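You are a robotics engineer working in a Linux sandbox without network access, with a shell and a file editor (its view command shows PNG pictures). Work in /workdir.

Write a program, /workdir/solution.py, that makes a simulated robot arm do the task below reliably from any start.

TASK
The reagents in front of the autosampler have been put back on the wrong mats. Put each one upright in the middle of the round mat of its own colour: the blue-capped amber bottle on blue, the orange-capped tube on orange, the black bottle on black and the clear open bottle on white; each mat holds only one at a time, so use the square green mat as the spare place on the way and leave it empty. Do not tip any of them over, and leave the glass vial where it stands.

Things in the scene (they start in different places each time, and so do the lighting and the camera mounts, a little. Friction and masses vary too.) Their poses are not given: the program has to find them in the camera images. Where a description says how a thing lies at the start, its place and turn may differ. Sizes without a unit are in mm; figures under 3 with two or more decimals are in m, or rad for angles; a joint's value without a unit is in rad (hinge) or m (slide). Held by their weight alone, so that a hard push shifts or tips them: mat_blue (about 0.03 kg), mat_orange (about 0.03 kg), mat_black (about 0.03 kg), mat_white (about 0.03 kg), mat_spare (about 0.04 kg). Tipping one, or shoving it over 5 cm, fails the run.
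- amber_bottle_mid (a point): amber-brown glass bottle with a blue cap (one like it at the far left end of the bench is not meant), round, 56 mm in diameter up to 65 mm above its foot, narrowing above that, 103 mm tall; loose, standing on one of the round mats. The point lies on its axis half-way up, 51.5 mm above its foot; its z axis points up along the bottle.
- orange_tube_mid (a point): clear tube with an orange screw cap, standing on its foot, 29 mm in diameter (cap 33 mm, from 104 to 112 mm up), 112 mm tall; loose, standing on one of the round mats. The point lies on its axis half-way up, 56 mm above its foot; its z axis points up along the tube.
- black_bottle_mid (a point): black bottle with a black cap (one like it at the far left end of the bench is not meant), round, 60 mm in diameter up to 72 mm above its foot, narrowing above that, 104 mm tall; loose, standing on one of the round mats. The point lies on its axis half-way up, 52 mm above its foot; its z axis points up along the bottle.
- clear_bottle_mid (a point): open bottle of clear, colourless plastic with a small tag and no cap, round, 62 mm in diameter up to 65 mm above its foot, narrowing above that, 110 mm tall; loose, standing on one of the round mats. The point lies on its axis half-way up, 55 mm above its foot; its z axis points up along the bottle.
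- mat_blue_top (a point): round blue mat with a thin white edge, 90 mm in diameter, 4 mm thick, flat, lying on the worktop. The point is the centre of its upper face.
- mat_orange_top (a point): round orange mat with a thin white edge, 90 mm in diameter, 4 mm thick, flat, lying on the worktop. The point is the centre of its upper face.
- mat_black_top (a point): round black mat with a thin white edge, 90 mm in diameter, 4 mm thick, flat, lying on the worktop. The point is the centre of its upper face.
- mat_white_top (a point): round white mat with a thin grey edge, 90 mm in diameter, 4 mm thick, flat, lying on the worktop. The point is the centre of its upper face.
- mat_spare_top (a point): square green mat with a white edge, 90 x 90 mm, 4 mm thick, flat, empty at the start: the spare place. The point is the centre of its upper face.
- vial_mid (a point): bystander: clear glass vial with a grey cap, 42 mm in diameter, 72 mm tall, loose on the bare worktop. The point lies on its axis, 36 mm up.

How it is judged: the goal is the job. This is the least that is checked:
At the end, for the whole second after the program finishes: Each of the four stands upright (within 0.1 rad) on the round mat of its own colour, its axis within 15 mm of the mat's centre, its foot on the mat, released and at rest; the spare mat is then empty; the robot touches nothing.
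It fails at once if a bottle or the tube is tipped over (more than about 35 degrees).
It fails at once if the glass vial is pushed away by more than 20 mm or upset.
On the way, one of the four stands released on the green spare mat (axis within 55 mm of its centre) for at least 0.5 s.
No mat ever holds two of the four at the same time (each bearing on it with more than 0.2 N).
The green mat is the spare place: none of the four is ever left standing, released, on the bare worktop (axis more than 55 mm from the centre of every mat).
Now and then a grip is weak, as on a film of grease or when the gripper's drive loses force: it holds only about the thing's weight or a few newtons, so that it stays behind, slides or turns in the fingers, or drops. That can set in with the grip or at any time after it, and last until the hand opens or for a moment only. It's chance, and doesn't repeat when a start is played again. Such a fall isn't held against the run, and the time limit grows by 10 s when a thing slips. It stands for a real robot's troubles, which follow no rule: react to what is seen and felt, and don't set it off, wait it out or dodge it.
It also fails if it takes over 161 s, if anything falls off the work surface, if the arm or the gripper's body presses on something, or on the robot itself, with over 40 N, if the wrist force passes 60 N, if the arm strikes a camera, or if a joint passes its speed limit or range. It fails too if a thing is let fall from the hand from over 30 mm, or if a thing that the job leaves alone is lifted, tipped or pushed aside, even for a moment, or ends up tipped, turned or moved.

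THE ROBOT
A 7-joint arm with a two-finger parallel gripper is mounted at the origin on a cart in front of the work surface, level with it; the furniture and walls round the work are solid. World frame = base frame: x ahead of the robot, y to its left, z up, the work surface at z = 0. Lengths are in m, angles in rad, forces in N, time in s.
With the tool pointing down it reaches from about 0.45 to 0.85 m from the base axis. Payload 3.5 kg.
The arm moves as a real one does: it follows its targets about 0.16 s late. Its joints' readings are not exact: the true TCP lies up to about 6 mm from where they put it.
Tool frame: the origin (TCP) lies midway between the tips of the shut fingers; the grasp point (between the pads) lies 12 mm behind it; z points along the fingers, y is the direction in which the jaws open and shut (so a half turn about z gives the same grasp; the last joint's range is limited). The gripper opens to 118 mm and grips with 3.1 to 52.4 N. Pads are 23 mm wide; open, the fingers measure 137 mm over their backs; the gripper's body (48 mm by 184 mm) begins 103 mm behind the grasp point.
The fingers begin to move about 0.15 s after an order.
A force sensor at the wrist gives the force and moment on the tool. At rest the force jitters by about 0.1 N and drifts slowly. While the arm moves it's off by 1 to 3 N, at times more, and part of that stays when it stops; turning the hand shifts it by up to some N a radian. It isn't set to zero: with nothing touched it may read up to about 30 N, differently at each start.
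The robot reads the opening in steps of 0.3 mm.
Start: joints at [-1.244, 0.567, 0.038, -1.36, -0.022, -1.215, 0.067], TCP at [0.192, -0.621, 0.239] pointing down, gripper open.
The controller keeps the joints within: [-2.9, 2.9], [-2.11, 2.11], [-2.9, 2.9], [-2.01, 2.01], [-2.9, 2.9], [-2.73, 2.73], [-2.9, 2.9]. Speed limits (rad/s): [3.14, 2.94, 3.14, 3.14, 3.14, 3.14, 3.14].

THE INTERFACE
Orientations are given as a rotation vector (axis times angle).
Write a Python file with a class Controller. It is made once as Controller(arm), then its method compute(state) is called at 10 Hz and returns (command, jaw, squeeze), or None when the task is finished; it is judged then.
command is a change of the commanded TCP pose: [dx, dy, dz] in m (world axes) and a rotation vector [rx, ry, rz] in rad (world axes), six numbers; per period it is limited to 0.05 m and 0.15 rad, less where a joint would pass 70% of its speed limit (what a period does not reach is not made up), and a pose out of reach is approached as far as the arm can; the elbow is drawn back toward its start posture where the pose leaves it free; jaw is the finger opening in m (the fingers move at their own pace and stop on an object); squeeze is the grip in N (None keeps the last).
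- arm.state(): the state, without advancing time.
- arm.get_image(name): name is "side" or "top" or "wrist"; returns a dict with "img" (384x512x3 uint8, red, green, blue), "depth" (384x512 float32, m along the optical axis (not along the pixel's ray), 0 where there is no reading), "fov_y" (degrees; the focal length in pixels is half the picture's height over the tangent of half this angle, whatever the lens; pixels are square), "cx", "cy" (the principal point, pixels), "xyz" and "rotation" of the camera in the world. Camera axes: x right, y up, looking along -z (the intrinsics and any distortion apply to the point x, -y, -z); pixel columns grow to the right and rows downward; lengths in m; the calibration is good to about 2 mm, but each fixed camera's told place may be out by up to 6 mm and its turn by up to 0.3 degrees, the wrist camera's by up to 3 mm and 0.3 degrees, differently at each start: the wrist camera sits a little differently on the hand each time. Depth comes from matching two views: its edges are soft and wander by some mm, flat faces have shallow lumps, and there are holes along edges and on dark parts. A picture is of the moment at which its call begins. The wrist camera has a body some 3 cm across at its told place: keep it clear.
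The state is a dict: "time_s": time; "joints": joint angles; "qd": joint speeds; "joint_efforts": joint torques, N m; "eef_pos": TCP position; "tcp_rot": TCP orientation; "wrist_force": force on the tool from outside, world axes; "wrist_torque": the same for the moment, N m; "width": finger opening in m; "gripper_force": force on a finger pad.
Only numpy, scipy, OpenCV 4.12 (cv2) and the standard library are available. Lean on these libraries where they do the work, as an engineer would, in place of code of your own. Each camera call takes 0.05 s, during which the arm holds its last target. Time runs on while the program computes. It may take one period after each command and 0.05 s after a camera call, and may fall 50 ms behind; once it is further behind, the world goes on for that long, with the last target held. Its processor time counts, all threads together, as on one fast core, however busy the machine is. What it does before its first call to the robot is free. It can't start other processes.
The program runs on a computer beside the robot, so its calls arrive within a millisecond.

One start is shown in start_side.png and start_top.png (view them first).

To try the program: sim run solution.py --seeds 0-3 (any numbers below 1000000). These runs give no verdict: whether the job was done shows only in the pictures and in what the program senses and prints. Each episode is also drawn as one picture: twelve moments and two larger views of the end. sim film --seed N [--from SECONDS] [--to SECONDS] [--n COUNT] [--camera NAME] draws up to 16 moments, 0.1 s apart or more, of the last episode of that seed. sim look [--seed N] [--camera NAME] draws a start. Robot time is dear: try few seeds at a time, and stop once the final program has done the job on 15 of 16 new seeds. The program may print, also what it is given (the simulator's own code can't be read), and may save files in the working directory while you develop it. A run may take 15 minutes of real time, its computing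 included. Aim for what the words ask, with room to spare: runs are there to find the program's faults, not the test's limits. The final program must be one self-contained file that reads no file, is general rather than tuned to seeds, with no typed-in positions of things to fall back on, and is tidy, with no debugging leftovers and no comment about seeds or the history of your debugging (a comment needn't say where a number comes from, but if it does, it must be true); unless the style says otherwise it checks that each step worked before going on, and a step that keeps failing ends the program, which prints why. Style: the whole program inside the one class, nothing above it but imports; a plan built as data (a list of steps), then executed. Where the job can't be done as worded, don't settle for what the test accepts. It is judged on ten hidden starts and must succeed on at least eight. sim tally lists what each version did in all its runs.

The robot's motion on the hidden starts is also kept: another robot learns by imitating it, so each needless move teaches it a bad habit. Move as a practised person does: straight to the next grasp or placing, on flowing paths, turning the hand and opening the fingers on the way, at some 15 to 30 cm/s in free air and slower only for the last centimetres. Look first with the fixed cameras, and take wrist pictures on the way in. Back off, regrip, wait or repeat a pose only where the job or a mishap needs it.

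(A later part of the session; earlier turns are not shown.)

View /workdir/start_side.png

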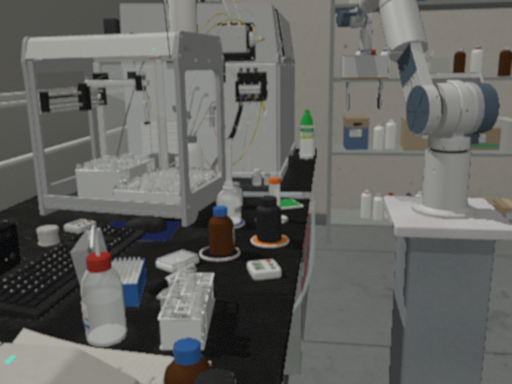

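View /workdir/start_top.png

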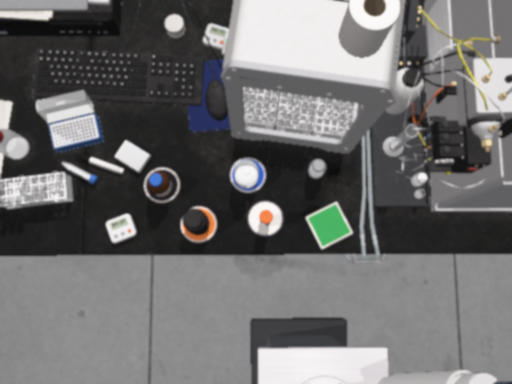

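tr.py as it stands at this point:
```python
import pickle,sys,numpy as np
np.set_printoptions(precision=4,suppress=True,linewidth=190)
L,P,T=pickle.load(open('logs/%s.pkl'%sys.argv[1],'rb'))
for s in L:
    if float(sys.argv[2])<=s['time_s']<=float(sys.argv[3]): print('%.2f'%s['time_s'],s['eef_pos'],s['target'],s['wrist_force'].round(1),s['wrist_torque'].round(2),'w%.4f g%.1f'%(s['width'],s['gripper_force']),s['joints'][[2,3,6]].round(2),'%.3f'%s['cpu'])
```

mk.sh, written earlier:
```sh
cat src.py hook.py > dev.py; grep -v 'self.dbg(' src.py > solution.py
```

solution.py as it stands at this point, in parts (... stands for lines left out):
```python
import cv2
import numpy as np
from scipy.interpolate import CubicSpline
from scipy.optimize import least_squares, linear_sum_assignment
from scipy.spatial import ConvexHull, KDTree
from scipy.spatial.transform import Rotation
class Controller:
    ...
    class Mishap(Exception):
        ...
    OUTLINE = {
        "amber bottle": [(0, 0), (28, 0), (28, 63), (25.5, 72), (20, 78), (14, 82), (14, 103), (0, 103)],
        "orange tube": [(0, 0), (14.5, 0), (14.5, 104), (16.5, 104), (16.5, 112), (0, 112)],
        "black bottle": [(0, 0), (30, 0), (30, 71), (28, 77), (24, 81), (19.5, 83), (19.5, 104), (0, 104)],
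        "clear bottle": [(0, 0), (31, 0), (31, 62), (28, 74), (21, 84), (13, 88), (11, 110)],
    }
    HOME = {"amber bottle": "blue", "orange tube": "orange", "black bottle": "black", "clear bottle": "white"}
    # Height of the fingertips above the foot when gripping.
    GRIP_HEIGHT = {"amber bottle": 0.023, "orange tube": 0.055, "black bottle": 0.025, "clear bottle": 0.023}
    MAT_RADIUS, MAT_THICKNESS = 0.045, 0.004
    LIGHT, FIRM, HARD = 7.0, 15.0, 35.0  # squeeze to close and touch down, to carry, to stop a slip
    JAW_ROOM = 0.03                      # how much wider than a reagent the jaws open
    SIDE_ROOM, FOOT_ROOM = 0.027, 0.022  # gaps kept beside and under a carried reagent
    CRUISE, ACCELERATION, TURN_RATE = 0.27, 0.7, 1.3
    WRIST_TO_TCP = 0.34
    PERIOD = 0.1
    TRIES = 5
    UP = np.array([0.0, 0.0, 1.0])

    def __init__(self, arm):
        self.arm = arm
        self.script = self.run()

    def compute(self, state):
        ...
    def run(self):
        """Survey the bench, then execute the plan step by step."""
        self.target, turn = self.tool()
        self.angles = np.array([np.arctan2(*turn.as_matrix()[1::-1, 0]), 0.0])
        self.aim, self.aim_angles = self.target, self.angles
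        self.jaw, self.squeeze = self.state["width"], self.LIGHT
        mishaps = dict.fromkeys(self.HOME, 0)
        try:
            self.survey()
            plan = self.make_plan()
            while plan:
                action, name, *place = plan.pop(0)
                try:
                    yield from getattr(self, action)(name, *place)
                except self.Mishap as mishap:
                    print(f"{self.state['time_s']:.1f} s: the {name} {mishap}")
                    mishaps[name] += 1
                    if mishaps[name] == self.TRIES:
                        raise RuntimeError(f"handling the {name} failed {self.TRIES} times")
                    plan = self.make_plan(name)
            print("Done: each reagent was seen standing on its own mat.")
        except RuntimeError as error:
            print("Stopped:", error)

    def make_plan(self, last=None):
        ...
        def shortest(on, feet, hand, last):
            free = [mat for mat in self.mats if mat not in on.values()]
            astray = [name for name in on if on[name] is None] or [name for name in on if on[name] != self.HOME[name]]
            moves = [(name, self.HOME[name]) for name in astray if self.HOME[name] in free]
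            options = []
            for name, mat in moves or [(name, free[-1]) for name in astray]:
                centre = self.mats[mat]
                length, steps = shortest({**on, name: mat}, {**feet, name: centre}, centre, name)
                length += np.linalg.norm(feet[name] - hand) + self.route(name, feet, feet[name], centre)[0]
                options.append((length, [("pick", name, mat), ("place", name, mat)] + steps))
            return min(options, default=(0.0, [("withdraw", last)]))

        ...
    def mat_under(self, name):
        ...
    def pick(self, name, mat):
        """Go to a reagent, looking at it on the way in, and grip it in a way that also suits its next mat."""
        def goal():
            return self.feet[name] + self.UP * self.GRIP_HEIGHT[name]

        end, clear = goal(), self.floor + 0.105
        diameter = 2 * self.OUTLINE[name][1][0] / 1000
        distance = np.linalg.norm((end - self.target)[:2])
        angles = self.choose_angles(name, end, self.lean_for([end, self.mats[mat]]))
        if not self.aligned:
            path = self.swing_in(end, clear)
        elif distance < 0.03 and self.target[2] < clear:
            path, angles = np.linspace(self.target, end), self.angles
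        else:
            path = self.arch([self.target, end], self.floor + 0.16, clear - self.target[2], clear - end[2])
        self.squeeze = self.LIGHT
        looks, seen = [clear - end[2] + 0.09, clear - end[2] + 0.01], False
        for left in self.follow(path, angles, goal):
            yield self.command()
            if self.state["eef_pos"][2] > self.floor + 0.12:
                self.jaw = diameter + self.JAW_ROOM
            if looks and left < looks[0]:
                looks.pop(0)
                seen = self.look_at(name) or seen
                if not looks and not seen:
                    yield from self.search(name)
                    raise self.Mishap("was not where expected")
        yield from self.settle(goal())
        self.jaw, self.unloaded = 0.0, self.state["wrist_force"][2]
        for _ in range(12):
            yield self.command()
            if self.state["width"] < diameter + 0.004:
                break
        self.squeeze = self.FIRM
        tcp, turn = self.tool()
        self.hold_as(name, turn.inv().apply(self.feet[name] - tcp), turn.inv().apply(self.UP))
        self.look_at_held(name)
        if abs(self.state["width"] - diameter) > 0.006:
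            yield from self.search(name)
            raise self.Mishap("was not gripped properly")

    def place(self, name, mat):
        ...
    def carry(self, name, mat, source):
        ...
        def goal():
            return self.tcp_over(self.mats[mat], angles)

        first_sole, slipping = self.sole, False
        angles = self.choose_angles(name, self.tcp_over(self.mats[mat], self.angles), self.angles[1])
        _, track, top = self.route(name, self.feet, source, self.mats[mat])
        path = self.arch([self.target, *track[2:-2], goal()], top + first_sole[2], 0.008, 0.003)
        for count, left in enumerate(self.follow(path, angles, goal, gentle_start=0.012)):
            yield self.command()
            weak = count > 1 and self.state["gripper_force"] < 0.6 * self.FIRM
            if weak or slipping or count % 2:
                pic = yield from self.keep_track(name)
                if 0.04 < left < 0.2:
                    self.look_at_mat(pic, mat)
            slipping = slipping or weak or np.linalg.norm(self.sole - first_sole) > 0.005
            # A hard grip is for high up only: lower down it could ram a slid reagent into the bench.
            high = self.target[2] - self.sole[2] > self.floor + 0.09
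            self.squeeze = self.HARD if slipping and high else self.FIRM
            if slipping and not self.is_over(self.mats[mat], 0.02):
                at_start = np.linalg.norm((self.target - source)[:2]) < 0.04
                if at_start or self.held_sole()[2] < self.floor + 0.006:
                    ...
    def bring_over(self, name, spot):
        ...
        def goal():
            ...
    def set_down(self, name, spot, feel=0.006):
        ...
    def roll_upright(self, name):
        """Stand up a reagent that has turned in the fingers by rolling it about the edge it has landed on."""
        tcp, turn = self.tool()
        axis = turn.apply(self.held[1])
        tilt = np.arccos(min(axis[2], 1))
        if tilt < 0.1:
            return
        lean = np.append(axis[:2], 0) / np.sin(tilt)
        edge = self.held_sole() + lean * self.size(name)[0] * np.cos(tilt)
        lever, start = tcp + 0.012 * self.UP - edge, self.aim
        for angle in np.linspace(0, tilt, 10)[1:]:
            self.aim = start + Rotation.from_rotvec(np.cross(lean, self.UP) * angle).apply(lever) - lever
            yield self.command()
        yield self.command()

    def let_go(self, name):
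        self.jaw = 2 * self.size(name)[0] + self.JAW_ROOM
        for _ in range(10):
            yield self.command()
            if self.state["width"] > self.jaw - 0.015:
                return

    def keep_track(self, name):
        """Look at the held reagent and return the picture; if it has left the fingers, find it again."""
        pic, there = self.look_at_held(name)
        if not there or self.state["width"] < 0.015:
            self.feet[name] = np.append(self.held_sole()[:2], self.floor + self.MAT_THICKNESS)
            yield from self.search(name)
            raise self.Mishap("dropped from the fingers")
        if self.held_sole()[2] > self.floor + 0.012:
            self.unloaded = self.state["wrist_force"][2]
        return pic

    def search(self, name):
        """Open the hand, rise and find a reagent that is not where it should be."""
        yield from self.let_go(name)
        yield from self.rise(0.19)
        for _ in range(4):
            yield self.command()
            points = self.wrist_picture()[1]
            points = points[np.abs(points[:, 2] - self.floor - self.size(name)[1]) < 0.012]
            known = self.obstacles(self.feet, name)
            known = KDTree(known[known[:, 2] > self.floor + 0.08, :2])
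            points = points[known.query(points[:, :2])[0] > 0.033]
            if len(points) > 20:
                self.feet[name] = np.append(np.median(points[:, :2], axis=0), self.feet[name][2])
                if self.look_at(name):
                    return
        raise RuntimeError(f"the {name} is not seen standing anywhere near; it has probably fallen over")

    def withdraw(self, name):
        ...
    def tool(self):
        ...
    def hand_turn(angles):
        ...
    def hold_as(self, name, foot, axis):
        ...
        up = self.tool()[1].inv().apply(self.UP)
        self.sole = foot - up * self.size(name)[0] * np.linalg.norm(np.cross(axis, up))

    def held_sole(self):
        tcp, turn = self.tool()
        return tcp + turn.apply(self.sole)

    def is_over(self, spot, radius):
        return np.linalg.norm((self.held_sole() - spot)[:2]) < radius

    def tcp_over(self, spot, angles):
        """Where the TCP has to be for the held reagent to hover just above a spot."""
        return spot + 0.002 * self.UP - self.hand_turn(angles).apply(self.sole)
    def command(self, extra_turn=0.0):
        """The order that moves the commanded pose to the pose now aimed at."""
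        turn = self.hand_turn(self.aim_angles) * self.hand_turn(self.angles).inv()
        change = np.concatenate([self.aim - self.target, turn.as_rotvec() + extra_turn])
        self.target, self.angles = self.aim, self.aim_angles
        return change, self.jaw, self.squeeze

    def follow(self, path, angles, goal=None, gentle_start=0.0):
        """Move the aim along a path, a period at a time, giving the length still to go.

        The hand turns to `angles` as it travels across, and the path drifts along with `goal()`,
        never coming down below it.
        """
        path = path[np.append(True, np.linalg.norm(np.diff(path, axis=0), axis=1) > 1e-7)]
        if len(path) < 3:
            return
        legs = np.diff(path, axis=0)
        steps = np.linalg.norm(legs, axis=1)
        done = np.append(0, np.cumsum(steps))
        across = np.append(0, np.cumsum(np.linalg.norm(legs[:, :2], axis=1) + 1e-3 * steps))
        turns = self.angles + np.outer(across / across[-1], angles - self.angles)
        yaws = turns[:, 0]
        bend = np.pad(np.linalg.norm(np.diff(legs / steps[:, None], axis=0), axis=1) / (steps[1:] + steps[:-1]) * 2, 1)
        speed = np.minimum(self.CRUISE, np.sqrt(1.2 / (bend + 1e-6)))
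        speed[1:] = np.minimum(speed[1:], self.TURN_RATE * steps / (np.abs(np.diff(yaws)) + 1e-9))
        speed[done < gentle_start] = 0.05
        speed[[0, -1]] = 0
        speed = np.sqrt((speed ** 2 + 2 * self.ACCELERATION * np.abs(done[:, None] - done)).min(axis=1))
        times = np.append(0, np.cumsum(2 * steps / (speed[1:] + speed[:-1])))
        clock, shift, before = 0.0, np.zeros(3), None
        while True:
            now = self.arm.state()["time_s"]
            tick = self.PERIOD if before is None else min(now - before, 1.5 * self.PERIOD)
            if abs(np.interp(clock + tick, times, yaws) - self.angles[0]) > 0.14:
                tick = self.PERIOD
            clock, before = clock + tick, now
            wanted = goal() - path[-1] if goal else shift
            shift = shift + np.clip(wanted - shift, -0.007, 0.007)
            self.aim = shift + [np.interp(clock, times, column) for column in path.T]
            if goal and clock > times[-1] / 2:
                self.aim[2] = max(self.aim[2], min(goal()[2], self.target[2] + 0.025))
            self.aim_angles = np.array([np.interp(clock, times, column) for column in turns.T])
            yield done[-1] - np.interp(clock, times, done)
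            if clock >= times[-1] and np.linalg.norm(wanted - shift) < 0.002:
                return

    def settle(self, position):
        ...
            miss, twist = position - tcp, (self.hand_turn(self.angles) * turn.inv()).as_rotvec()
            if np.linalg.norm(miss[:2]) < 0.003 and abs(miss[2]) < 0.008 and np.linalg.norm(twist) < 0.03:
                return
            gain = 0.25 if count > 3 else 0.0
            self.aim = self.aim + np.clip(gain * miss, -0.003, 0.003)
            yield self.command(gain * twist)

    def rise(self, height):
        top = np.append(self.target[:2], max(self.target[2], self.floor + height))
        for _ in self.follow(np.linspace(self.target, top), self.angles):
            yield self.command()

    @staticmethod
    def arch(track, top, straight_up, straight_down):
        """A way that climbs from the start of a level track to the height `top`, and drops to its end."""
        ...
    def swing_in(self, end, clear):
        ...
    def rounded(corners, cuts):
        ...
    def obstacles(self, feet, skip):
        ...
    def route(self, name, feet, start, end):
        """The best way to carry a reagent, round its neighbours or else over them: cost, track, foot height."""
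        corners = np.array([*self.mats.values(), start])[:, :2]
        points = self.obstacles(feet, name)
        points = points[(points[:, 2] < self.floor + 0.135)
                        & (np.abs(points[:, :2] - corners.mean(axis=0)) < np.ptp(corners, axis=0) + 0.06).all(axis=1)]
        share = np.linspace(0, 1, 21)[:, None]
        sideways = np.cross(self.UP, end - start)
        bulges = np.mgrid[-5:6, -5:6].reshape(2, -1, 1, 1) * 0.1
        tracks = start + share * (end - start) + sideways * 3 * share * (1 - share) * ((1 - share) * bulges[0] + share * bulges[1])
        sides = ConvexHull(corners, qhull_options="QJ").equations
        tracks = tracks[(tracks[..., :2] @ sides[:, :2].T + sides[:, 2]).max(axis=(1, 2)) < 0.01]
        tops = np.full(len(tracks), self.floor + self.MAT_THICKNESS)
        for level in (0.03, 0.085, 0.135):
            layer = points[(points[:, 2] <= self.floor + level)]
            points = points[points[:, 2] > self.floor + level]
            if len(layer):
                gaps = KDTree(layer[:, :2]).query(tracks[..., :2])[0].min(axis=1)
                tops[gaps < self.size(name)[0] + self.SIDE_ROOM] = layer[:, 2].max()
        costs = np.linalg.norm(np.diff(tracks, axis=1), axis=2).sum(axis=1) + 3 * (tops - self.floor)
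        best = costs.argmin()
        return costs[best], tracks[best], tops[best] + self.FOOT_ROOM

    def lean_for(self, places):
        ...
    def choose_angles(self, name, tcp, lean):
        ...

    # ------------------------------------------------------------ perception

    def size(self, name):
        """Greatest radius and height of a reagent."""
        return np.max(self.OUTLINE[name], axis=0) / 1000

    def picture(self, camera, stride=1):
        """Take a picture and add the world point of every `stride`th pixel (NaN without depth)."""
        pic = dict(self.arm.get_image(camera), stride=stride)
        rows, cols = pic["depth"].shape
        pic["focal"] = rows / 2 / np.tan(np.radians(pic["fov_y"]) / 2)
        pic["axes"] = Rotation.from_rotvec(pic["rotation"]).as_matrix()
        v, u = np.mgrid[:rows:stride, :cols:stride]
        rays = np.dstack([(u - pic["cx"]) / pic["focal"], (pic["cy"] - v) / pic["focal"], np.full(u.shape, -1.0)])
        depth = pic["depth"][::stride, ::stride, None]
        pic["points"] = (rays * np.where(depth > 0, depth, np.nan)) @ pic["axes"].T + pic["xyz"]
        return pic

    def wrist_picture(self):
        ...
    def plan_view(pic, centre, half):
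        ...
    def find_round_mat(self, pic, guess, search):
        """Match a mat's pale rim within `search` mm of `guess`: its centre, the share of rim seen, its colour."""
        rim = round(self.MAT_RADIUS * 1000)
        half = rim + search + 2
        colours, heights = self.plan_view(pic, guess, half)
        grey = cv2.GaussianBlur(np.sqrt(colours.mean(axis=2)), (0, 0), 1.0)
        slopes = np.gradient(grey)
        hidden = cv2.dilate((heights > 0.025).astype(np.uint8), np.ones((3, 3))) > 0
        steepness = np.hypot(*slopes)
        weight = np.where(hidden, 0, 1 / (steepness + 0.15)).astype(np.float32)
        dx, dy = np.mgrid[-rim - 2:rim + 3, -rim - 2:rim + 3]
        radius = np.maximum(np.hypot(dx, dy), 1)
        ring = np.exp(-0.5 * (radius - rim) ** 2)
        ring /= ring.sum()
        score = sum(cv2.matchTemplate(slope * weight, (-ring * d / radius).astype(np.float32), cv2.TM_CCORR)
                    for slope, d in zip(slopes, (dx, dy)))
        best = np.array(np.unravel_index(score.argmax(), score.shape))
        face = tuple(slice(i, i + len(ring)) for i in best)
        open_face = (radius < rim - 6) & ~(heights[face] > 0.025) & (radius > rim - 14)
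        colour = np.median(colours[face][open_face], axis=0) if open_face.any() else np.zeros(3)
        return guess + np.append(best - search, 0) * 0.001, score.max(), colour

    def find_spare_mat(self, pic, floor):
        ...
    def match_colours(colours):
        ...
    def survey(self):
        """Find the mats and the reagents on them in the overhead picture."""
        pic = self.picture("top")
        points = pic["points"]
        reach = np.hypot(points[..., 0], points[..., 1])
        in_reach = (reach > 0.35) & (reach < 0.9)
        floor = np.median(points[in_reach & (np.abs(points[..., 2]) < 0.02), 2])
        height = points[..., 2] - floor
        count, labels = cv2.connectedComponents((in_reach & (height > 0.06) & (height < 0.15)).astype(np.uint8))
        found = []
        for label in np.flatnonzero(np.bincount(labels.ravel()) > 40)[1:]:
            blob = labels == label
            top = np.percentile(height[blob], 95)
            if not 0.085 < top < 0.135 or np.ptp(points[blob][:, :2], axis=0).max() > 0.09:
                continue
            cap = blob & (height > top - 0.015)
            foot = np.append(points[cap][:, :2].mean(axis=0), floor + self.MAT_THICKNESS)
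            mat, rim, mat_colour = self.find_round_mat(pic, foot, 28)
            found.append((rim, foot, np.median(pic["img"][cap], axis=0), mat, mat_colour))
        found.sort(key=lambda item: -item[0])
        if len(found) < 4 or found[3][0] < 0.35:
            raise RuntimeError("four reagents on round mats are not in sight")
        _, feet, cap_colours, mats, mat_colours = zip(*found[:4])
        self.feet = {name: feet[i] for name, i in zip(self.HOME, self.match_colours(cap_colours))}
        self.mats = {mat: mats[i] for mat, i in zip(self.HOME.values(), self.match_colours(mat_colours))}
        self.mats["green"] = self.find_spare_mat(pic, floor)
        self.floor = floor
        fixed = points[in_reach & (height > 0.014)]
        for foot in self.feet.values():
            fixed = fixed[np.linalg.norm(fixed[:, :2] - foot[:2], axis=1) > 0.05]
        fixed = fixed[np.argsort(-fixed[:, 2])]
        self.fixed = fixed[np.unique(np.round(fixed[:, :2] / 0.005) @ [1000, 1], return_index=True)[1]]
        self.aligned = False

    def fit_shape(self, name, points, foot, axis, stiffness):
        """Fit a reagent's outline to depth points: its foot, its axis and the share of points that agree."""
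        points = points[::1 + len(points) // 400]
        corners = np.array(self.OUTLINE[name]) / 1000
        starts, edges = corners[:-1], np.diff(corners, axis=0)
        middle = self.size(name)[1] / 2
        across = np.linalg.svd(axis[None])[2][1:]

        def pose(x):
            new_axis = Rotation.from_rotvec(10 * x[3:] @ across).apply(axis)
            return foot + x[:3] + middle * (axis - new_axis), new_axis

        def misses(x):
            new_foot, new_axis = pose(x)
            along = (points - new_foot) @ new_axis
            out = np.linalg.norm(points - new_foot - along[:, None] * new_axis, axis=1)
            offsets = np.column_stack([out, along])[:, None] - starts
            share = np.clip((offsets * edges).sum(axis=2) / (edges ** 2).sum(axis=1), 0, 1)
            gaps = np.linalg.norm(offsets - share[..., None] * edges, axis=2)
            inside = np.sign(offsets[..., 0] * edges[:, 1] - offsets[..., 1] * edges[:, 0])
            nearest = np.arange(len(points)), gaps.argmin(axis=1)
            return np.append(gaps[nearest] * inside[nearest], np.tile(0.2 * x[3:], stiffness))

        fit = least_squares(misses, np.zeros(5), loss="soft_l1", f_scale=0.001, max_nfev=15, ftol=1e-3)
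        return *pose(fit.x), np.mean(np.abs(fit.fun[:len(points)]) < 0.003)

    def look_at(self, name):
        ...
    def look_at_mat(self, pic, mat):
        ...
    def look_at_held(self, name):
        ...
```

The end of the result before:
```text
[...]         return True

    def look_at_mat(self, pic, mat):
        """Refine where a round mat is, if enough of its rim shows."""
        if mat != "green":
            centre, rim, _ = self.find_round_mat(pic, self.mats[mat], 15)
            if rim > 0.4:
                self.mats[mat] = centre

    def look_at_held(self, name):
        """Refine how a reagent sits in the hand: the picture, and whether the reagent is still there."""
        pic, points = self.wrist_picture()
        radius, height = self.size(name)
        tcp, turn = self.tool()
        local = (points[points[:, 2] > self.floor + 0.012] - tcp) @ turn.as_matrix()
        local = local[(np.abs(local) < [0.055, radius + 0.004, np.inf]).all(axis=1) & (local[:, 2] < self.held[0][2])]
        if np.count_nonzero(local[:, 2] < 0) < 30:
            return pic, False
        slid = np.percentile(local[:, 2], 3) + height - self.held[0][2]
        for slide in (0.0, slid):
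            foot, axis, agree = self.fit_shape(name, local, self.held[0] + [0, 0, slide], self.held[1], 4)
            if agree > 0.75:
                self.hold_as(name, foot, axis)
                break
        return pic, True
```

```bash
cd /workdir; sim film --seed 16 --from 6.0 --to 11.5 --n 16 --camera wrist; python3 tr.py 31471 5.7 11
```

View /workdir/pics/part_2_16.png

```text
picture: /workdir/pics/part_2_16.png
5.70 [0.4857 0.1244 0.0844] [0.4562 0.1898 0.0745] [ 3.4 -1.2  2. ] [-0.04 -0.24 -0.05] w0.0608 g15.0 [ 0.11 -1.98 -2.41] 0.001
5.80 [0.4762 0.1507 0.0845] [0.446  0.2115 0.0616] [ 2.9 -0.5  3.1] [ 0.04 -0.2  -0.04] w0.0625 g0.0 [ 0.09 -1.98 -2.41] 0.063
5.95 [0.4634 0.1875 0.0824] [0.4476 0.2093 0.0637] [1.6 1.2 3.5] [ 0.1  -0.18 -0.06] w0.0636 g0.0 [ 0.06 -1.98 -2.4 ] 0.090
6.10 [0.4528 0.2088 0.0719] [0.4493 0.1955 0.0742] [ 2.8 -6.6 36.1] [-2.1  -0.47 -0.14] w0.0514 g16.3 [ 0.03 -1.98 -2.4 ] 0.076
6.25 [0.4513 0.2089 0.0708] [0.4502 0.1861 0.0732] [ 4.5 -2.1 24. ] [-0.26 -0.81 -0.1 ] w0.0506 g14.6 [ 0.02 -1.98 -2.4 ] 0.089
6.40 [0.4516 0.2036 0.0745] [0.4578 0.1841 0.076 ] [2.4 0.3 2.5] [ 0.12 -0.15 -0.04] w0.0506 g12.4 [ 0.01 -1.98 -2.43] 0.074
6.55 [0.4523 0.1909 0.0757] [0.4578 0.1841 0.0792] [ 2.8 -0.3  2.3] [ 0.07 -0.22 -0.03] w0.0506 g12.4 [-0.01 -1.99 -2.47] 0.061
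6.70 [0.4532 0.1838 0.0768] [0.4578 0.1841 0.0842] [ 2.5 -0.5  1.7] [ 0.04 -0.2  -0.05] w0.0503 g12.4 [-0.01 -1.98 -2.48] 0.003
6.80 [0.4556 0.1834 0.0785] [0.4561 0.1835 0.0816] [ 3.  -0.3  1.7] [ 0.07 -0.2  -0.04] w0.0503 g12.3 [-0.01 -1.97 -2.49] 0.078
6.95 [0.4567 0.1825 0.0819] [0.4598 0.1822 0.0827] [ 2.7 -0.2  2.6] [ 0.09 -0.18 -0.05] w0.0503 g12.3 [-0.02 -1.97 -2.49] 0.071
7.10 [0.457  0.1805 0.0827] [0.4598 0.1822 0.0815] [ 2.6 -0.2  1.6] [ 0.06 -0.18 -0.04] w0.0503 g12.3 [-0.03 -1.97 -2.5 ] 0.058
7.25 [0.4599 0.1811 0.0839] [0.4598 0.1822 0.0803] [ 2.7 -0.3  1.8] [ 0.06 -0.2  -0.04] w0.0503 g5.5 [-0.03 -1.96 -2.5 ] 0.000
7.35 [0.4606 0.1814 0.0844] [0.4598 0.1822 0.0791] [ 2.6 -0.2  2. ] [ 0.06 -0.17 -0.03] w0.0500 g5.5 [-0.03 -1.96 -2.5 ] 0.002
7.45 [0.46   0.1814 0.0835] [0.4598 0.1822 0.0779] [ 2.4 -0.3  2. ] [ 0.06 -0.18 -0.05] w0.0500 g5.5 [-0.03 -1.96 -2.51] 0.000
7.55 [0.4598 0.1813 0.0821] [0.4578 0.1826 0.0769] [ 3.1 -0.8 15.6] [-0.06 -0.5  -0.07] w0.0500 g8.8 [-0.04 -1.96 -2.51] 0.000
7.65 [0.4609 0.1812 0.0817] [0.4558 0.1831 0.0759] [ 4.2 -1.7 23. ] [-0.35 -0.69 -0.05] w0.0500 g10.5 [-0.04 -1.96 -2.51] 0.001
7.75 [0.4613 0.1814 0.0815] [0.4538 0.1835 0.0748] [ 4.2 -3.7 25.3] [-0.88 -0.64 -0.06] w0.0500 g10.9 [-0.04 -1.96 -2.51] 0.000
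7.85 [0.4614 0.1818 0.0815] [0.4519 0.1839 0.0736] [ 3.8 -6.  27.2] [-1.56 -0.54 -0.08] w0.0500 g11.1 [-0.05 -1.96 -2.51] 0.001
7.95 [0.4613 0.1822 0.0814] [0.45   0.1844 0.0724] [ 3.8 -8.2 32.2] [-2.25 -0.55 -0.07] w0.0500 g12.2 [-0.06 -1.96 -2.52] 0.000
8.05 [0.4605 0.1823 0.0809] [0.4481 0.1848 0.0712] [ 4.  -9.  41.2] [-2.5  -0.69 -0.09] w0.0503 g14.3 [-0.07 -1.96 -2.52] 0.000
8.15 [0.4595 0.1832 0.0803] [0.4463 0.1852 0.0699] [ 3.9 -7.3 44.7] [-2.02 -0.8  -0.09] w0.0506 g15.3 [-0.07 -1.96 -2.52] 0.001
8.25 [0.4584 0.1857 0.0791] [0.4444 0.1856 0.0686] [ 4.9  1.7 30.5] [ 0.75 -1.04 -0.05] w0.0514 g11.7 [-0.08 -1.97 -2.53] 0.000
8.35 [0.4569 0.1897 0.0775] [0.4427 0.186  0.0672] [ 4.9  5.8 33.7] [ 1.82 -1.15 -0.04] w0.0523 g12.3 [-0.08 -1.97 -2.53] 0.001
8.45 [0.4555 0.1916 0.0763] [0.4427 0.186  0.0672] [ 4.8  8.6 34.3] [ 2.58 -1.2   0.05] w0.0531 g12.2 [-0.09 -1.97 -2.54] 0.000
8.55 [0.4533 0.1921 0.0749] [0.4427 0.186  0.0692] [ 3.6  7.8 33.2] [ 2.27 -0.92  0.03] w0.0540 g11.7 [-0.1  -1.97 -2.55] 0.000
8.65 [0.452  0.192  0.0742] [0.4427 0.186  0.0692] [ 3.6  7.8 32.8] [ 2.18 -0.81  0.04] w0.0542 g11.5 [-0.11 -1.97 -2.55] 0.000
8.75 [0.4501 0.1907 0.0734] [0.4427 0.186  0.0692] [ 2.7 -0.2  3.8] [ 0.06 -0.18 -0.05] w0.0594 g0.0 [-0.11 -1.98 -2.55] 0.000
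8.85 [0.4478 0.1887 0.0723] [0.4427 0.186  0.0727] [ 2.9 -0.1  3.5] [ 0.06 -0.2  -0.06] w0.0795 g0.0 [-0.11 -1.98 -2.55] 0.194
9.00 [0.445  0.1873 0.0712] [0.4427 0.186  0.0832] [2.9 0.2 3.4] [ 0.05 -0.18 -0.04] w0.0914 g0.0 [-0.11 -1.98 -2.55] 0.001
9.10 [0.4426 0.1862 0.0712] [0.4427 0.186  0.1007] [3.  0.8 3.2] [ 0.09 -0.22 -0.05] w0.0920 g0.0 [-0.11 -1.98 -2.55] 0.002
9.20 [0.4384 0.1839 0.0761] [0.443  0.186  0.1251] [ 2.2 -0.3  2.1] [ 0.05 -0.2  -0.05] w0.0920 g0.0 [-0.11 -1.98 -2.55] 0.001
9.30 [0.4373 0.1835 0.0906] [0.4457 0.1861 0.148 ] [ 2.2 -0.1  2.4] [ 0.06 -0.2  -0.05] w0.0920 g0.0 [-0.12 -1.97 -2.54] 0.001
9.40 [0.4385 0.1841 0.1117] [0.4567 0.1867 0.1656] [ 2.  -0.3  2.3] [ 0.05 -0.2  -0.05] w0.0920 g0.0 [-0.12 -1.96 -2.54] 0.021
9.55 [0.4424 0.1852 0.1416] [0.4665 0.1872 0.1626] [ 2.5 -0.   4.2] [ 0.03 -0.18 -0.04] w0.0920 g0.0 [-0.12 -1.92 -2.54] 0.000
9.65 [0.4483 0.1866 0.1553] [0.4728 0.1875 0.1479] [2.3 0.2 4. ] [ 0.08 -0.17 -0.04] w0.0920 g0.0 [-0.12 -1.89 -2.54] 0.002
9.75 [0.4597 0.186  0.1622] [0.4755 0.1877 0.125 ] [ 2.7 -0.6  4.8] [ 0.04 -0.22 -0.04] w0.0920 g0.0 [-0.12 -1.86 -2.56] 0.001
9.85 [0.4664 0.1858 0.155 ] [0.4758 0.1877 0.098 ] [ 3.1 -0.7  4.6] [ 0.06 -0.18 -0.04] w0.0920 g0.0 [-0.12 -1.85 -2.57] 0.002
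9.95 [0.4753 0.1874 0.1373] [0.4758 0.1877 0.098 ] [3.8 1.  4.5] [ 0.08 -0.26 -0.06] w0.0920 g0.0 [-0.11 -1.86 -2.58] 0.034
10.10 [0.4771 0.1863 0.1066] [0.4758 0.1877 0.1015] [ 2.9 -0.5  1.7] [ 0.05 -0.19 -0.04] w0.0920 g0.0 [-0.1  -1.88 -2.59] 0.002
10.20 [0.4767 0.1865 0.1008] [0.4758 0.1877 0.112 ] [ 2.6 -0.1  2.5] [ 0.07 -0.2  -0.04] w0.0920 g0.0 [-0.1  -1.88 -2.59] 0.002
10.30 [0.4766 0.1869 0.1009] [0.4758 0.1877 0.1295] [ 2.3 -0.5  2.6] [ 0.05 -0.16 -0.05] w0.0920 g0.0 [-0.1  -1.88 -2.59] 0.002
10.40 [0.4741 0.1862 0.1059] [0.4758 0.1877 0.1535] [ 1.6 -0.2  1.4] [ 0.05 -0.17 -0.07] w0.0920 g0.0 [-0.1  -1.88 -2.59] 0.000
10.50 [0.4723 0.1865 0.1201] [0.4758 0.1877 0.1744] [ 2.3 -0.4  2.7] [ 0.06 -0.2  -0.05] w0.0920 g0.0 [-0.1  -1.87 -2.59] 0.001
10.60 [0.473  0.1877 0.1406] [0.4758 0.1877 0.1882] [ 2.7 -0.   3.3] [ 0.07 -0.2  -0.05] w0.0920 g0.0 [-0.1  -1.85 -2.59] 0.002
10.70 [0.4738 0.1881 0.162 ] [0.4758 0.1877 0.1947] [ 3.3 -0.5  3.6] [ 0.06 -0.21 -0.05] w0.0920 g0.0 [-0.1  -1.83 -2.58] 0.001
10.80 [0.474  0.1886 0.1788] [0.4758 0.1877 0.196 ] [2.  0.5 4.2] [ 0.07 -0.18 -0.04] w0.0920 g0.0 [-0.1  -1.81 -2.58] 0.001
10.90 [0.4744 0.188  0.1892] [0.4758 0.1877 0.196 ] [2.2 0.  4.6] [ 0.08 -0.19 -0.05] w0.0920 g0.0 [-0.1  -1.8  -2.58] 0.000
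11.00 [0.475  0.1874 0.1938] [0.4758 0.1877 0.196 ] [ 2.6 -0.1  3.5] [ 0.06 -0.19 -0.04] w0.0920 g0.0 [-0.1  -1.79 -2.57] 0.036
```

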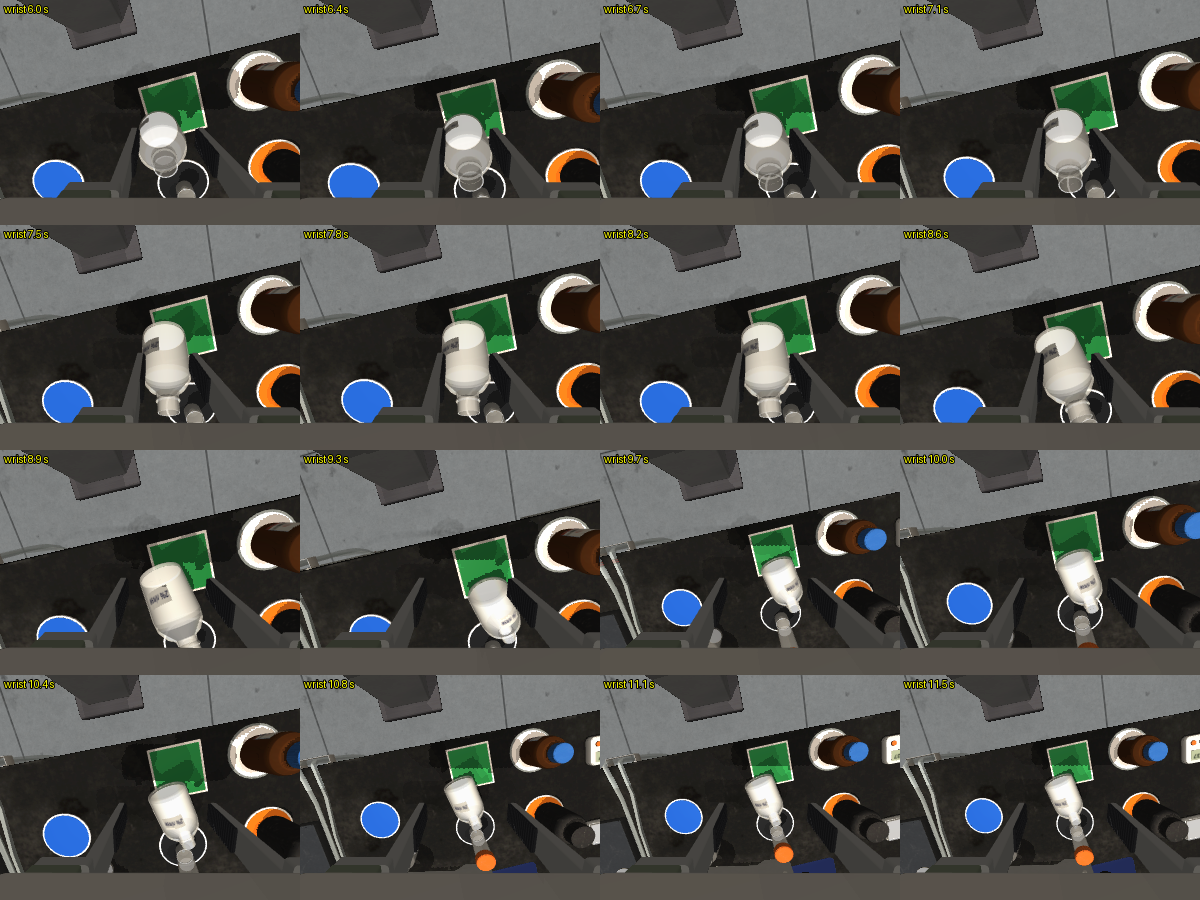

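```bash
cd /workdir; python3 - <<'E'
s=open('src.py').read()
def rep(a,b,n=1):
    global s
    assert s.count(a)==n,(a,s.count(a))
    s=s.replace(a,b)
def between(a,b,new):
    global s
    i=s.index(a);j=s.index(b,i);s=s[:i]+new+s[j:]
between('    def keep_track','    def search','''    def keep_track(self, name):
        """Look at the held reagent and return the picture. If it has fallen, stop, let go and find it."""
        pic, there = self.look_at_held(name)
        sole = self.held_sole()
        if not there or self.state["width"] < 0.015 or (self.is_down() and not self.grip_is_sound(name)):
            self.feet[name] = np.append(sole[:2], self.floor + self.MAT_THICKNESS)
            self.aim = self.state["eef_pos"]
            yield from self.let_go(name)
            for _ in range(3):
                yield self.command()
            if not self.look_at(name):
                yield from self.search(name)
            raise self.Mishap("fell from the grip")
        if sole[2] > self.floor + 0.012:
            self.unloaded = self.state["wrist_force"][2]
        return pic

''')
rep("if at_start or self.held_sole()[2] < self.floor + 0.006:","if at_start or self.is_down():")
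rep('''    def is_over(self''','''    def grip_is_sound(self, name):
        """Whether the pads are on the straight part of the reagent, and on its axis."""
        foot, axis = self.held
        off_axis = foot[0] + axis[0] * (foot[2] + 0.012)
        return abs(self.state["width"] - self.diameter(name)) < 0.004 and abs(off_axis) < 0.013

    def is_down(self):
        return self.held_sole()[2] < self.floor + self.MAT_THICKNESS + 0.002

    def is_over(self''')
rep('''        diameter = 2 * self.OUTLINE[name][1][0] / 1000
''','''        diameter = self.diameter(name)
''')
rep('''    def picture(self''','''    def diameter(self, name):
        """Diameter of a reagent where it is gripped."""
        return 2 * self.OUTLINE[name][1][0] / 1000

    def picture(self''')
rep("self.jaw = 2 * self.size(name)[0] + self.JAW_ROOM","self.jaw = self.diameter(name) + self.JAW_ROOM")
rep("        if tilt < 0.1:\n","        if tilt < 0.1 or not self.grip_is_sound(name):\n")
rep('''lever) - lever
            yield self.command()
''','''lever) - lever
            yield self.command()
            if self.state["wrist_force"][2] > self.unloaded + 25:
                return
''')
rep('''        change = np.concatenate([self.aim - self.target, turn.as_rotvec() + extra_turn])
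        self.target, self.angles = self.aim, self.aim_angles
        return change, self.jaw, self.squeeze
''','''        step = self.aim - self.target
        step *= self.LONGEST_STEP / max(np.linalg.norm(step), self.LONGEST_STEP)
        self.target, self.angles = self.target + step, self.aim_angles
        return np.concatenate([step, turn.as_rotvec() + extra_turn]), self.jaw, self.squeeze
''')
rep("    PERIOD = 0.1\n","    PERIOD, LONGEST_STEP = 0.1, 0.048\n")
# tidying
rep("its centre, the share of rim seen, its colour","its centre, a score up to 1, its colour")
rep('''            astray = [name for name in on if on[name] is None] or [name for name in on if on[name] != self.HOME[name]]
''','''            # A reagent that is not properly on any mat goes first.
            astray = [name for name in on if on[name] is None] or [name for name in on if on[name] != self.HOME[name]]
''')
rep('''        tracks = start + share * (end - start) + sideways * 3 * share * (1 - share) * ((1 - share) * bulges[0] + share * bulges[1])
''','''        swerves = 3 * share * (1 - share) * ((1 - share) * bulges[0] + share * bulges[1])
        tracks = start + share * (end - start) + swerves * sideways
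        # Tracks stay within the area that the mats span.
''')
rep('''        bend = np.pad(np.linalg.norm(np.diff(legs / steps[:, None], axis=0), axis=1) / (steps[1:] + steps[:-1]) * 2, 1)
''','''        bend = np.linalg.norm(np.diff(legs / steps[:, None], axis=0), axis=1) * 2 / (steps[1:] + steps[:-1])
''')
rep("np.sqrt(1.2 / (bend + 1e-6))","np.sqrt(self.CORNERING / (np.pad(bend, 1) + 1e-6))")
rep("    CRUISE, ACCELERATION, TURN_RATE = 0.27, 0.7, 1.3\n","    CRUISE, TURN_RATE = 0.27, 1.3        # m/s and rad/s\n    ACCELERATION, CORNERING = 0.7, 1.2   # m/s^2 along and across the path\n")
rep('''        count, labels = cv2.connectedComponents(''','''        _, labels = cv2.connectedComponents(''')
rep('''        fixed = points[in_reach & (height > 0.014)]
''','''        # Everything else on the bench is an obstacle, kept as the highest point of each 5 mm cell.
        fixed = points[in_reach & (height > 0.014)]
''')
rep('''        """Fit a reagent's outline to depth points: its foot, its axis and the share of points that agree."""''','''        """Fit a reagent's outline to depth points: its foot, its axis and the share of points that agree.

        `stiffness` is how many points' worth of weight holds the axis to its first guess.
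        """''')
rep('''    def let_go(self, name):
''','''    def let_go(self, name):
        """Open the fingers and wait until they are clear of the reagent."""
''')
rep('''    def rise(self, height):
''','''    def rise(self, height):
        """Go straight up to a height above the worktop."""
''')
rep('''        self.target, turn = self.tool()
''','''        # `target` and `angles` are the pose last commanded; `aim` and `aim_angles` the pose to command next.
        self.target, turn = self.tool()
''')
rep('''            if self.state["width"] > self.jaw - 0.015:
                return
''','''            if self.state["width"] > self.jaw - 0.015:
                return
        raise RuntimeError(f"the fingers do not open to release the {name}")
''')
open('src.py','w').write(s)
E
sh mk.sh; awk 'length>120' solution.py; (cat dev.py inj.py; echo "KINDS=['low','moment','low']") > fault.py; (cat dev.py inj.py; echo "KINDS=['moment','moment','low']") > fault2.py; rm logs/*; sim run fault.py --seeds 12 & sim run fault2.py --seeds 16; wait; grep -hv ' mat ' logs/*.txt | grep -A12 INJ | cut -c1-120
```

```text
seed 12: ran (31.57 s, 0.12 s of it while the program computed)
  peaks (forces smoothed over 0.04 s; joint_speed as a share of its limit): {'wrist_N': 14.6, 'joint_speed': 0.3}
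  printed:
    id 22899
    inject low amber bottle 5.125
    6.2 s: the amber bottle fell from the grip
    inject moment amber bottle 15.325
    16.5 s: the amber bottle fell from the grip
    inject low black bottle 27.225
    Stopped: the black bottle is not seen standing anywhere near; it has probably fallen over
seed 12 drawn, picture: /workdir/pics/film_47_12.png
1 run
seed 16: ran (37.47 s, 0.12 s of it while the program computed)
  peaks (forces smoothed over 0.04 s; joint_speed as a share of its limit): {'wrist_N': 26.75, 'joint_speed': 0.3}
  printed:
    id 31471
    inject moment clear bottle 5.5667
    6.9 s: the clear bottle fell from the grip
    inject moment clear bottle 16.0667
    17.3 s: the clear bottle fell from the grip
    inject low black bottle 23.5167
    Done: each reagent was seen standing on its own mat.
seed 16 drawn, picture: /workdir/pics/film_48_16.png
1 run
5.12 INJ low
5.38 held amber bottle [-0.0009 -0.0004  0.0326] [ 0.0417 -0.0159 -0.999 ] 0.9818 2299 0.0559 0.0000
5.38 SLIP True [0.0029 0.099  0.0138] 0.0190
5.53 held amber bottle [-0.0181 -0.0036  0.0442] [ 0.0139  0.0306 -0.9994] 0.9884 2059 0.0571 0.0000
6.17 look amber bottle [0.0044 0.0067 0.0009] 0.0010 [-0.0292  0.0097  0.9995] 0.9943 2099
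6.17 pick clear bottle white
6.17 yaw [0.4564 0.2926 0.0316] 0.0000 3.1252 0.0000
7.33 look clear bottle [-0.0036  0.0033  0.0001] 0.0001 [-0.0074 -0.0076  0.9999] 0.9359 1028
7.67 look clear bottle [0.0002 0.0003 0.0004] -0.0002 [-0.006  -0.0038  1.    ] 0.8991 1010
8.62 held clear bottle [ 0.0005 -0.0001  0.0244] [ 0.0166 -0.0066 -0.9998] 0.9550 3017 0.0608 7.0269
8.62 grip 0.0608 7.0269 [0.0009 0.0001 0.0019]
8.62 place clear bottle white
8.62 yaw [ 0.4846 -0.0411  0.0363] 0.0000 2.3487 0.0000
--
15.32 INJ moment
15.57 held amber bottle [-0.0016 -0.0012  0.0318] [ 0.047   0.0015 -0.9989] 0.9870 2305 0.0568 0.0008
15.57 SLIP True [-0.0239  0.0973  0.0138] 0.0674
15.72 held amber bottle [-0.0075 -0.0047  0.0508] [ 0.0142  0.0509 -0.9986] 0.9840 1873 0.0577 0.3119
15.72 SLIP True [-0.0276  0.1318 -0.0034] 0.0299
15.88 held amber bottle [-0.0111 -0.0075  0.0522] [-0.0375  0.1125 -0.9929] 0.9794 1942 0.0531 14.7259
16.52 look amber bottle [-0.0059  0.0032 -0.0027] -0.0036 [-0.0216 -0.0006  0.9998] 0.9858 1759
16.52 pick amber bottle blue
16.52 yaw [0.4636 0.2553 0.0322] 0.0000 3.1507 0.0000
16.68 look amber bottle [ 0.0012 -0.0002 -0.0036] -0.0036 [-0.0246  0.0003  0.9997] 0.9886 1754
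16.82 look amber bottle [ 0.0012  0.0002 -0.0036] -0.0036 [-0.0226 -0.0025  0.9997] 0.9773 1761
17.48 held amber bottle [-0.0017 -0.001   0.0275] [ 0.0472  0.0041 -0.9989] 0.9915 2461 0.0551 6.9973
17.48 grip 0.0551 6.9973 [ 0.0005 -0.0001  0.001 ]
--
27.23 INJ low
27.48 held black bottle [-0.0009 -0.0007  0.0336] [ 0.0382 -0.0028 -0.9993] 0.9943 2811 0.0608 0.0000
27.48 SLIP True [0.0212 0.0842 0.0402] 0.0223
27.62 held black bottle [-0.008  -0.0106  0.0352] [-0.2912  0.2329 -0.9279] 0.9864 2574 0.0616 0.0000
27.62 SLIP True [0.0301 0.0999 0.0109] 0.0038
27.77 held black bottle [-0.0753 -0.0211  0.0654] [ 0.4669  0.2936 -0.8341] 0.5969 1621 0.0619 0.0000
27.77 held black bottle [-0.0017 -0.0178  0.0565] [-0.5295  0.3246 -0.7837] 0.8246 1621 0.0619 0.0000
0.00 pick clear bottle green
0.00 yaw [ 0.5218 -0.0013  0.0249] 0.0000 2.6474 0.0000
3.27 look clear bottle [0.0083 0.0005 0.0084] 0.0006 [-0.0116  0.0017  0.9999] 0.8750 704
3.62 look clear bottle [0.0007 0.0003 0.0002] 0.0004 [-0.0111  0.0022  0.9999] 0.8754 962
4.57 held clear bottle [-0.0034 -0.0005  0.0231] [ 0.0311 -0.0107 -0.9995] 0.9530 3057 0.0608 6.9954
4.57 grip 0.0608 6.9954 [-0.0027 -0.0004  0.0007]
--
5.57 INJ moment
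5.82 held clear bottle [-0.0036 -0.0008  0.0317] [ 0.0319 -0.0099 -0.9994] 0.9440 2746 0.0625 0.0000
5.82 SLIP True [-0.0501  0.1489  0.0421] 0.0514
5.97 held clear bottle [-0.0128 -0.0053  0.0712] [ 0.0085  0.0495 -0.9987] 0.9511 1632 0.0636 0.0000
5.97 SLIP True [-0.0545  0.1796  0.0005] 0.0195
6.12 held clear bottle [-0.0239 -0.0016  0.0621] [ 0.0272  0.0065 -0.9996] 0.9592 1837 0.0517 16.6516
6.87 look clear bottle [-0.0007  0.001   0.0007] 0.0002 [-0.0177  0.0015  0.9998] 0.9518 1969
6.87 pick amber bottle blue
6.87 yaw [0.4427 0.3441 0.033 ] 0.0000 3.1193 0.0000
7.72 look amber bottle [-0.0039  0.004   0.0004] -0.0009 [-0.0089 -0.0186  0.9998] 0.9702 906
8.07 look amber bottle [ 0.0007  0.0012 -0.0009] -0.0009 [-0.0095 -0.0137  0.9999] 0.9750 840
9.02 held amber bottle [0.0005 0.0003 0.026 ] [ 0.0248 -0.0283 -0.9993] 0.9888 2506 0.0545 7.0126
9.02 grip 0.0545 7.0126 [0.0008 0.0002 0.0018]
--
16.07 INJ moment
16.32 held clear bottle [-0.0014 -0.0009  0.033 ] [ 0.0273 -0.0015 -0.9996] 0.9512 2721 0.0628 0.0000
16.32 SLIP True [-0.0165  0.0939  0.0168] 0.0214
16.47 held clear bottle [-0.0117 -0.0043  0.046 ] [ 0.0382  0.0438 -0.9983] 0.9432 2321 0.0636 0.0000
16.47 SLIP True [-0.0197  0.1219 -0.0008] 0.0033
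16.62 held clear bottle [-0.0143 -0.0005  0.0428] [ 0.0212 -0.0078 -0.9997] 0.9569 2432 0.0596 14.8704
17.27 look clear bottle [-0.0006  0.0011  0.    ] -0.0002 [-0.0162 -0.0051  0.9999] 0.9669 2531
17.27 pick clear bottle white
17.27 yaw [0.4516 0.3409 0.0336] 0.0000 3.1536 0.0000
17.42 look clear bottle [ 0.0009  0.0001 -0.0004] -0.0004 [-0.0177 -0.0022  0.9998] 0.9584 2523
17.57 look clear bottle [ 0.0011  0.0003 -0.0003] -0.0003 [-0.0185 -0.007   0.9998] 0.9554 2513
18.22 held clear bottle [-0.0014 -0.0003  0.0243] [ 0.0258 -0.0086 -0.9996] 0.9530 3060 0.0608 6.9991
18.22 grip 0.0608 6.9991 [ 0.     -0.0003  0.001 ]
--
23.52 INJ low
23.62 held black bottle [ 0.     -0.0014  0.0272] [ 0.0229  0.0107 -0.9997] 0.9924 3168 0.0591 14.9327
23.77 held black bottle [ 0.0032 -0.0074  0.0652] [ 0.0167  0.0795 -0.9967] 0.9863 1824 0.0616 0.0000
23.77 SLIP True [-0.129  -0.1491 -0.0026] 0.0097
23.92 held black bottle [-0.0014  0.0004  0.0523] [ 0.0283  0.0129 -0.9995] 0.9844 2302 0.0622 0.1988
23.92 SLIP True [-0.132  -0.1515 -0.0023] 0.0001
24.07 held black bottle [-0.001   0.0039  0.0578] [ 0.018  -0.0414 -0.999 ] 0.9804 2137 0.0622 0.1596
24.07 SLIP True [-0.1326 -0.1532 -0.0014] 0.0000
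24.22 held black bottle [-0.0007  0.0035  0.0594] [ 0.0235 -0.034  -0.9991] 0.9886 2099 0.0622 0.3820
24.22 SLIP True [-0.1326 -0.1553 -0.0016] 0.0000
24.37 held black bottle [-0.0014  0.0043  0.061 ] [ 0.0175 -0.0478 -0.9987] 0.9740 2071 0.0622 0.1621
24.37 SLIP True [-0.134  -0.1578 -0.0016] 0.0000
24.52 held black bottle [-0.0001  0.0046  0.0635] [ 0.0096 -0.0472 -0.9988] 0.9820 2001 0.0622 0.1682
```

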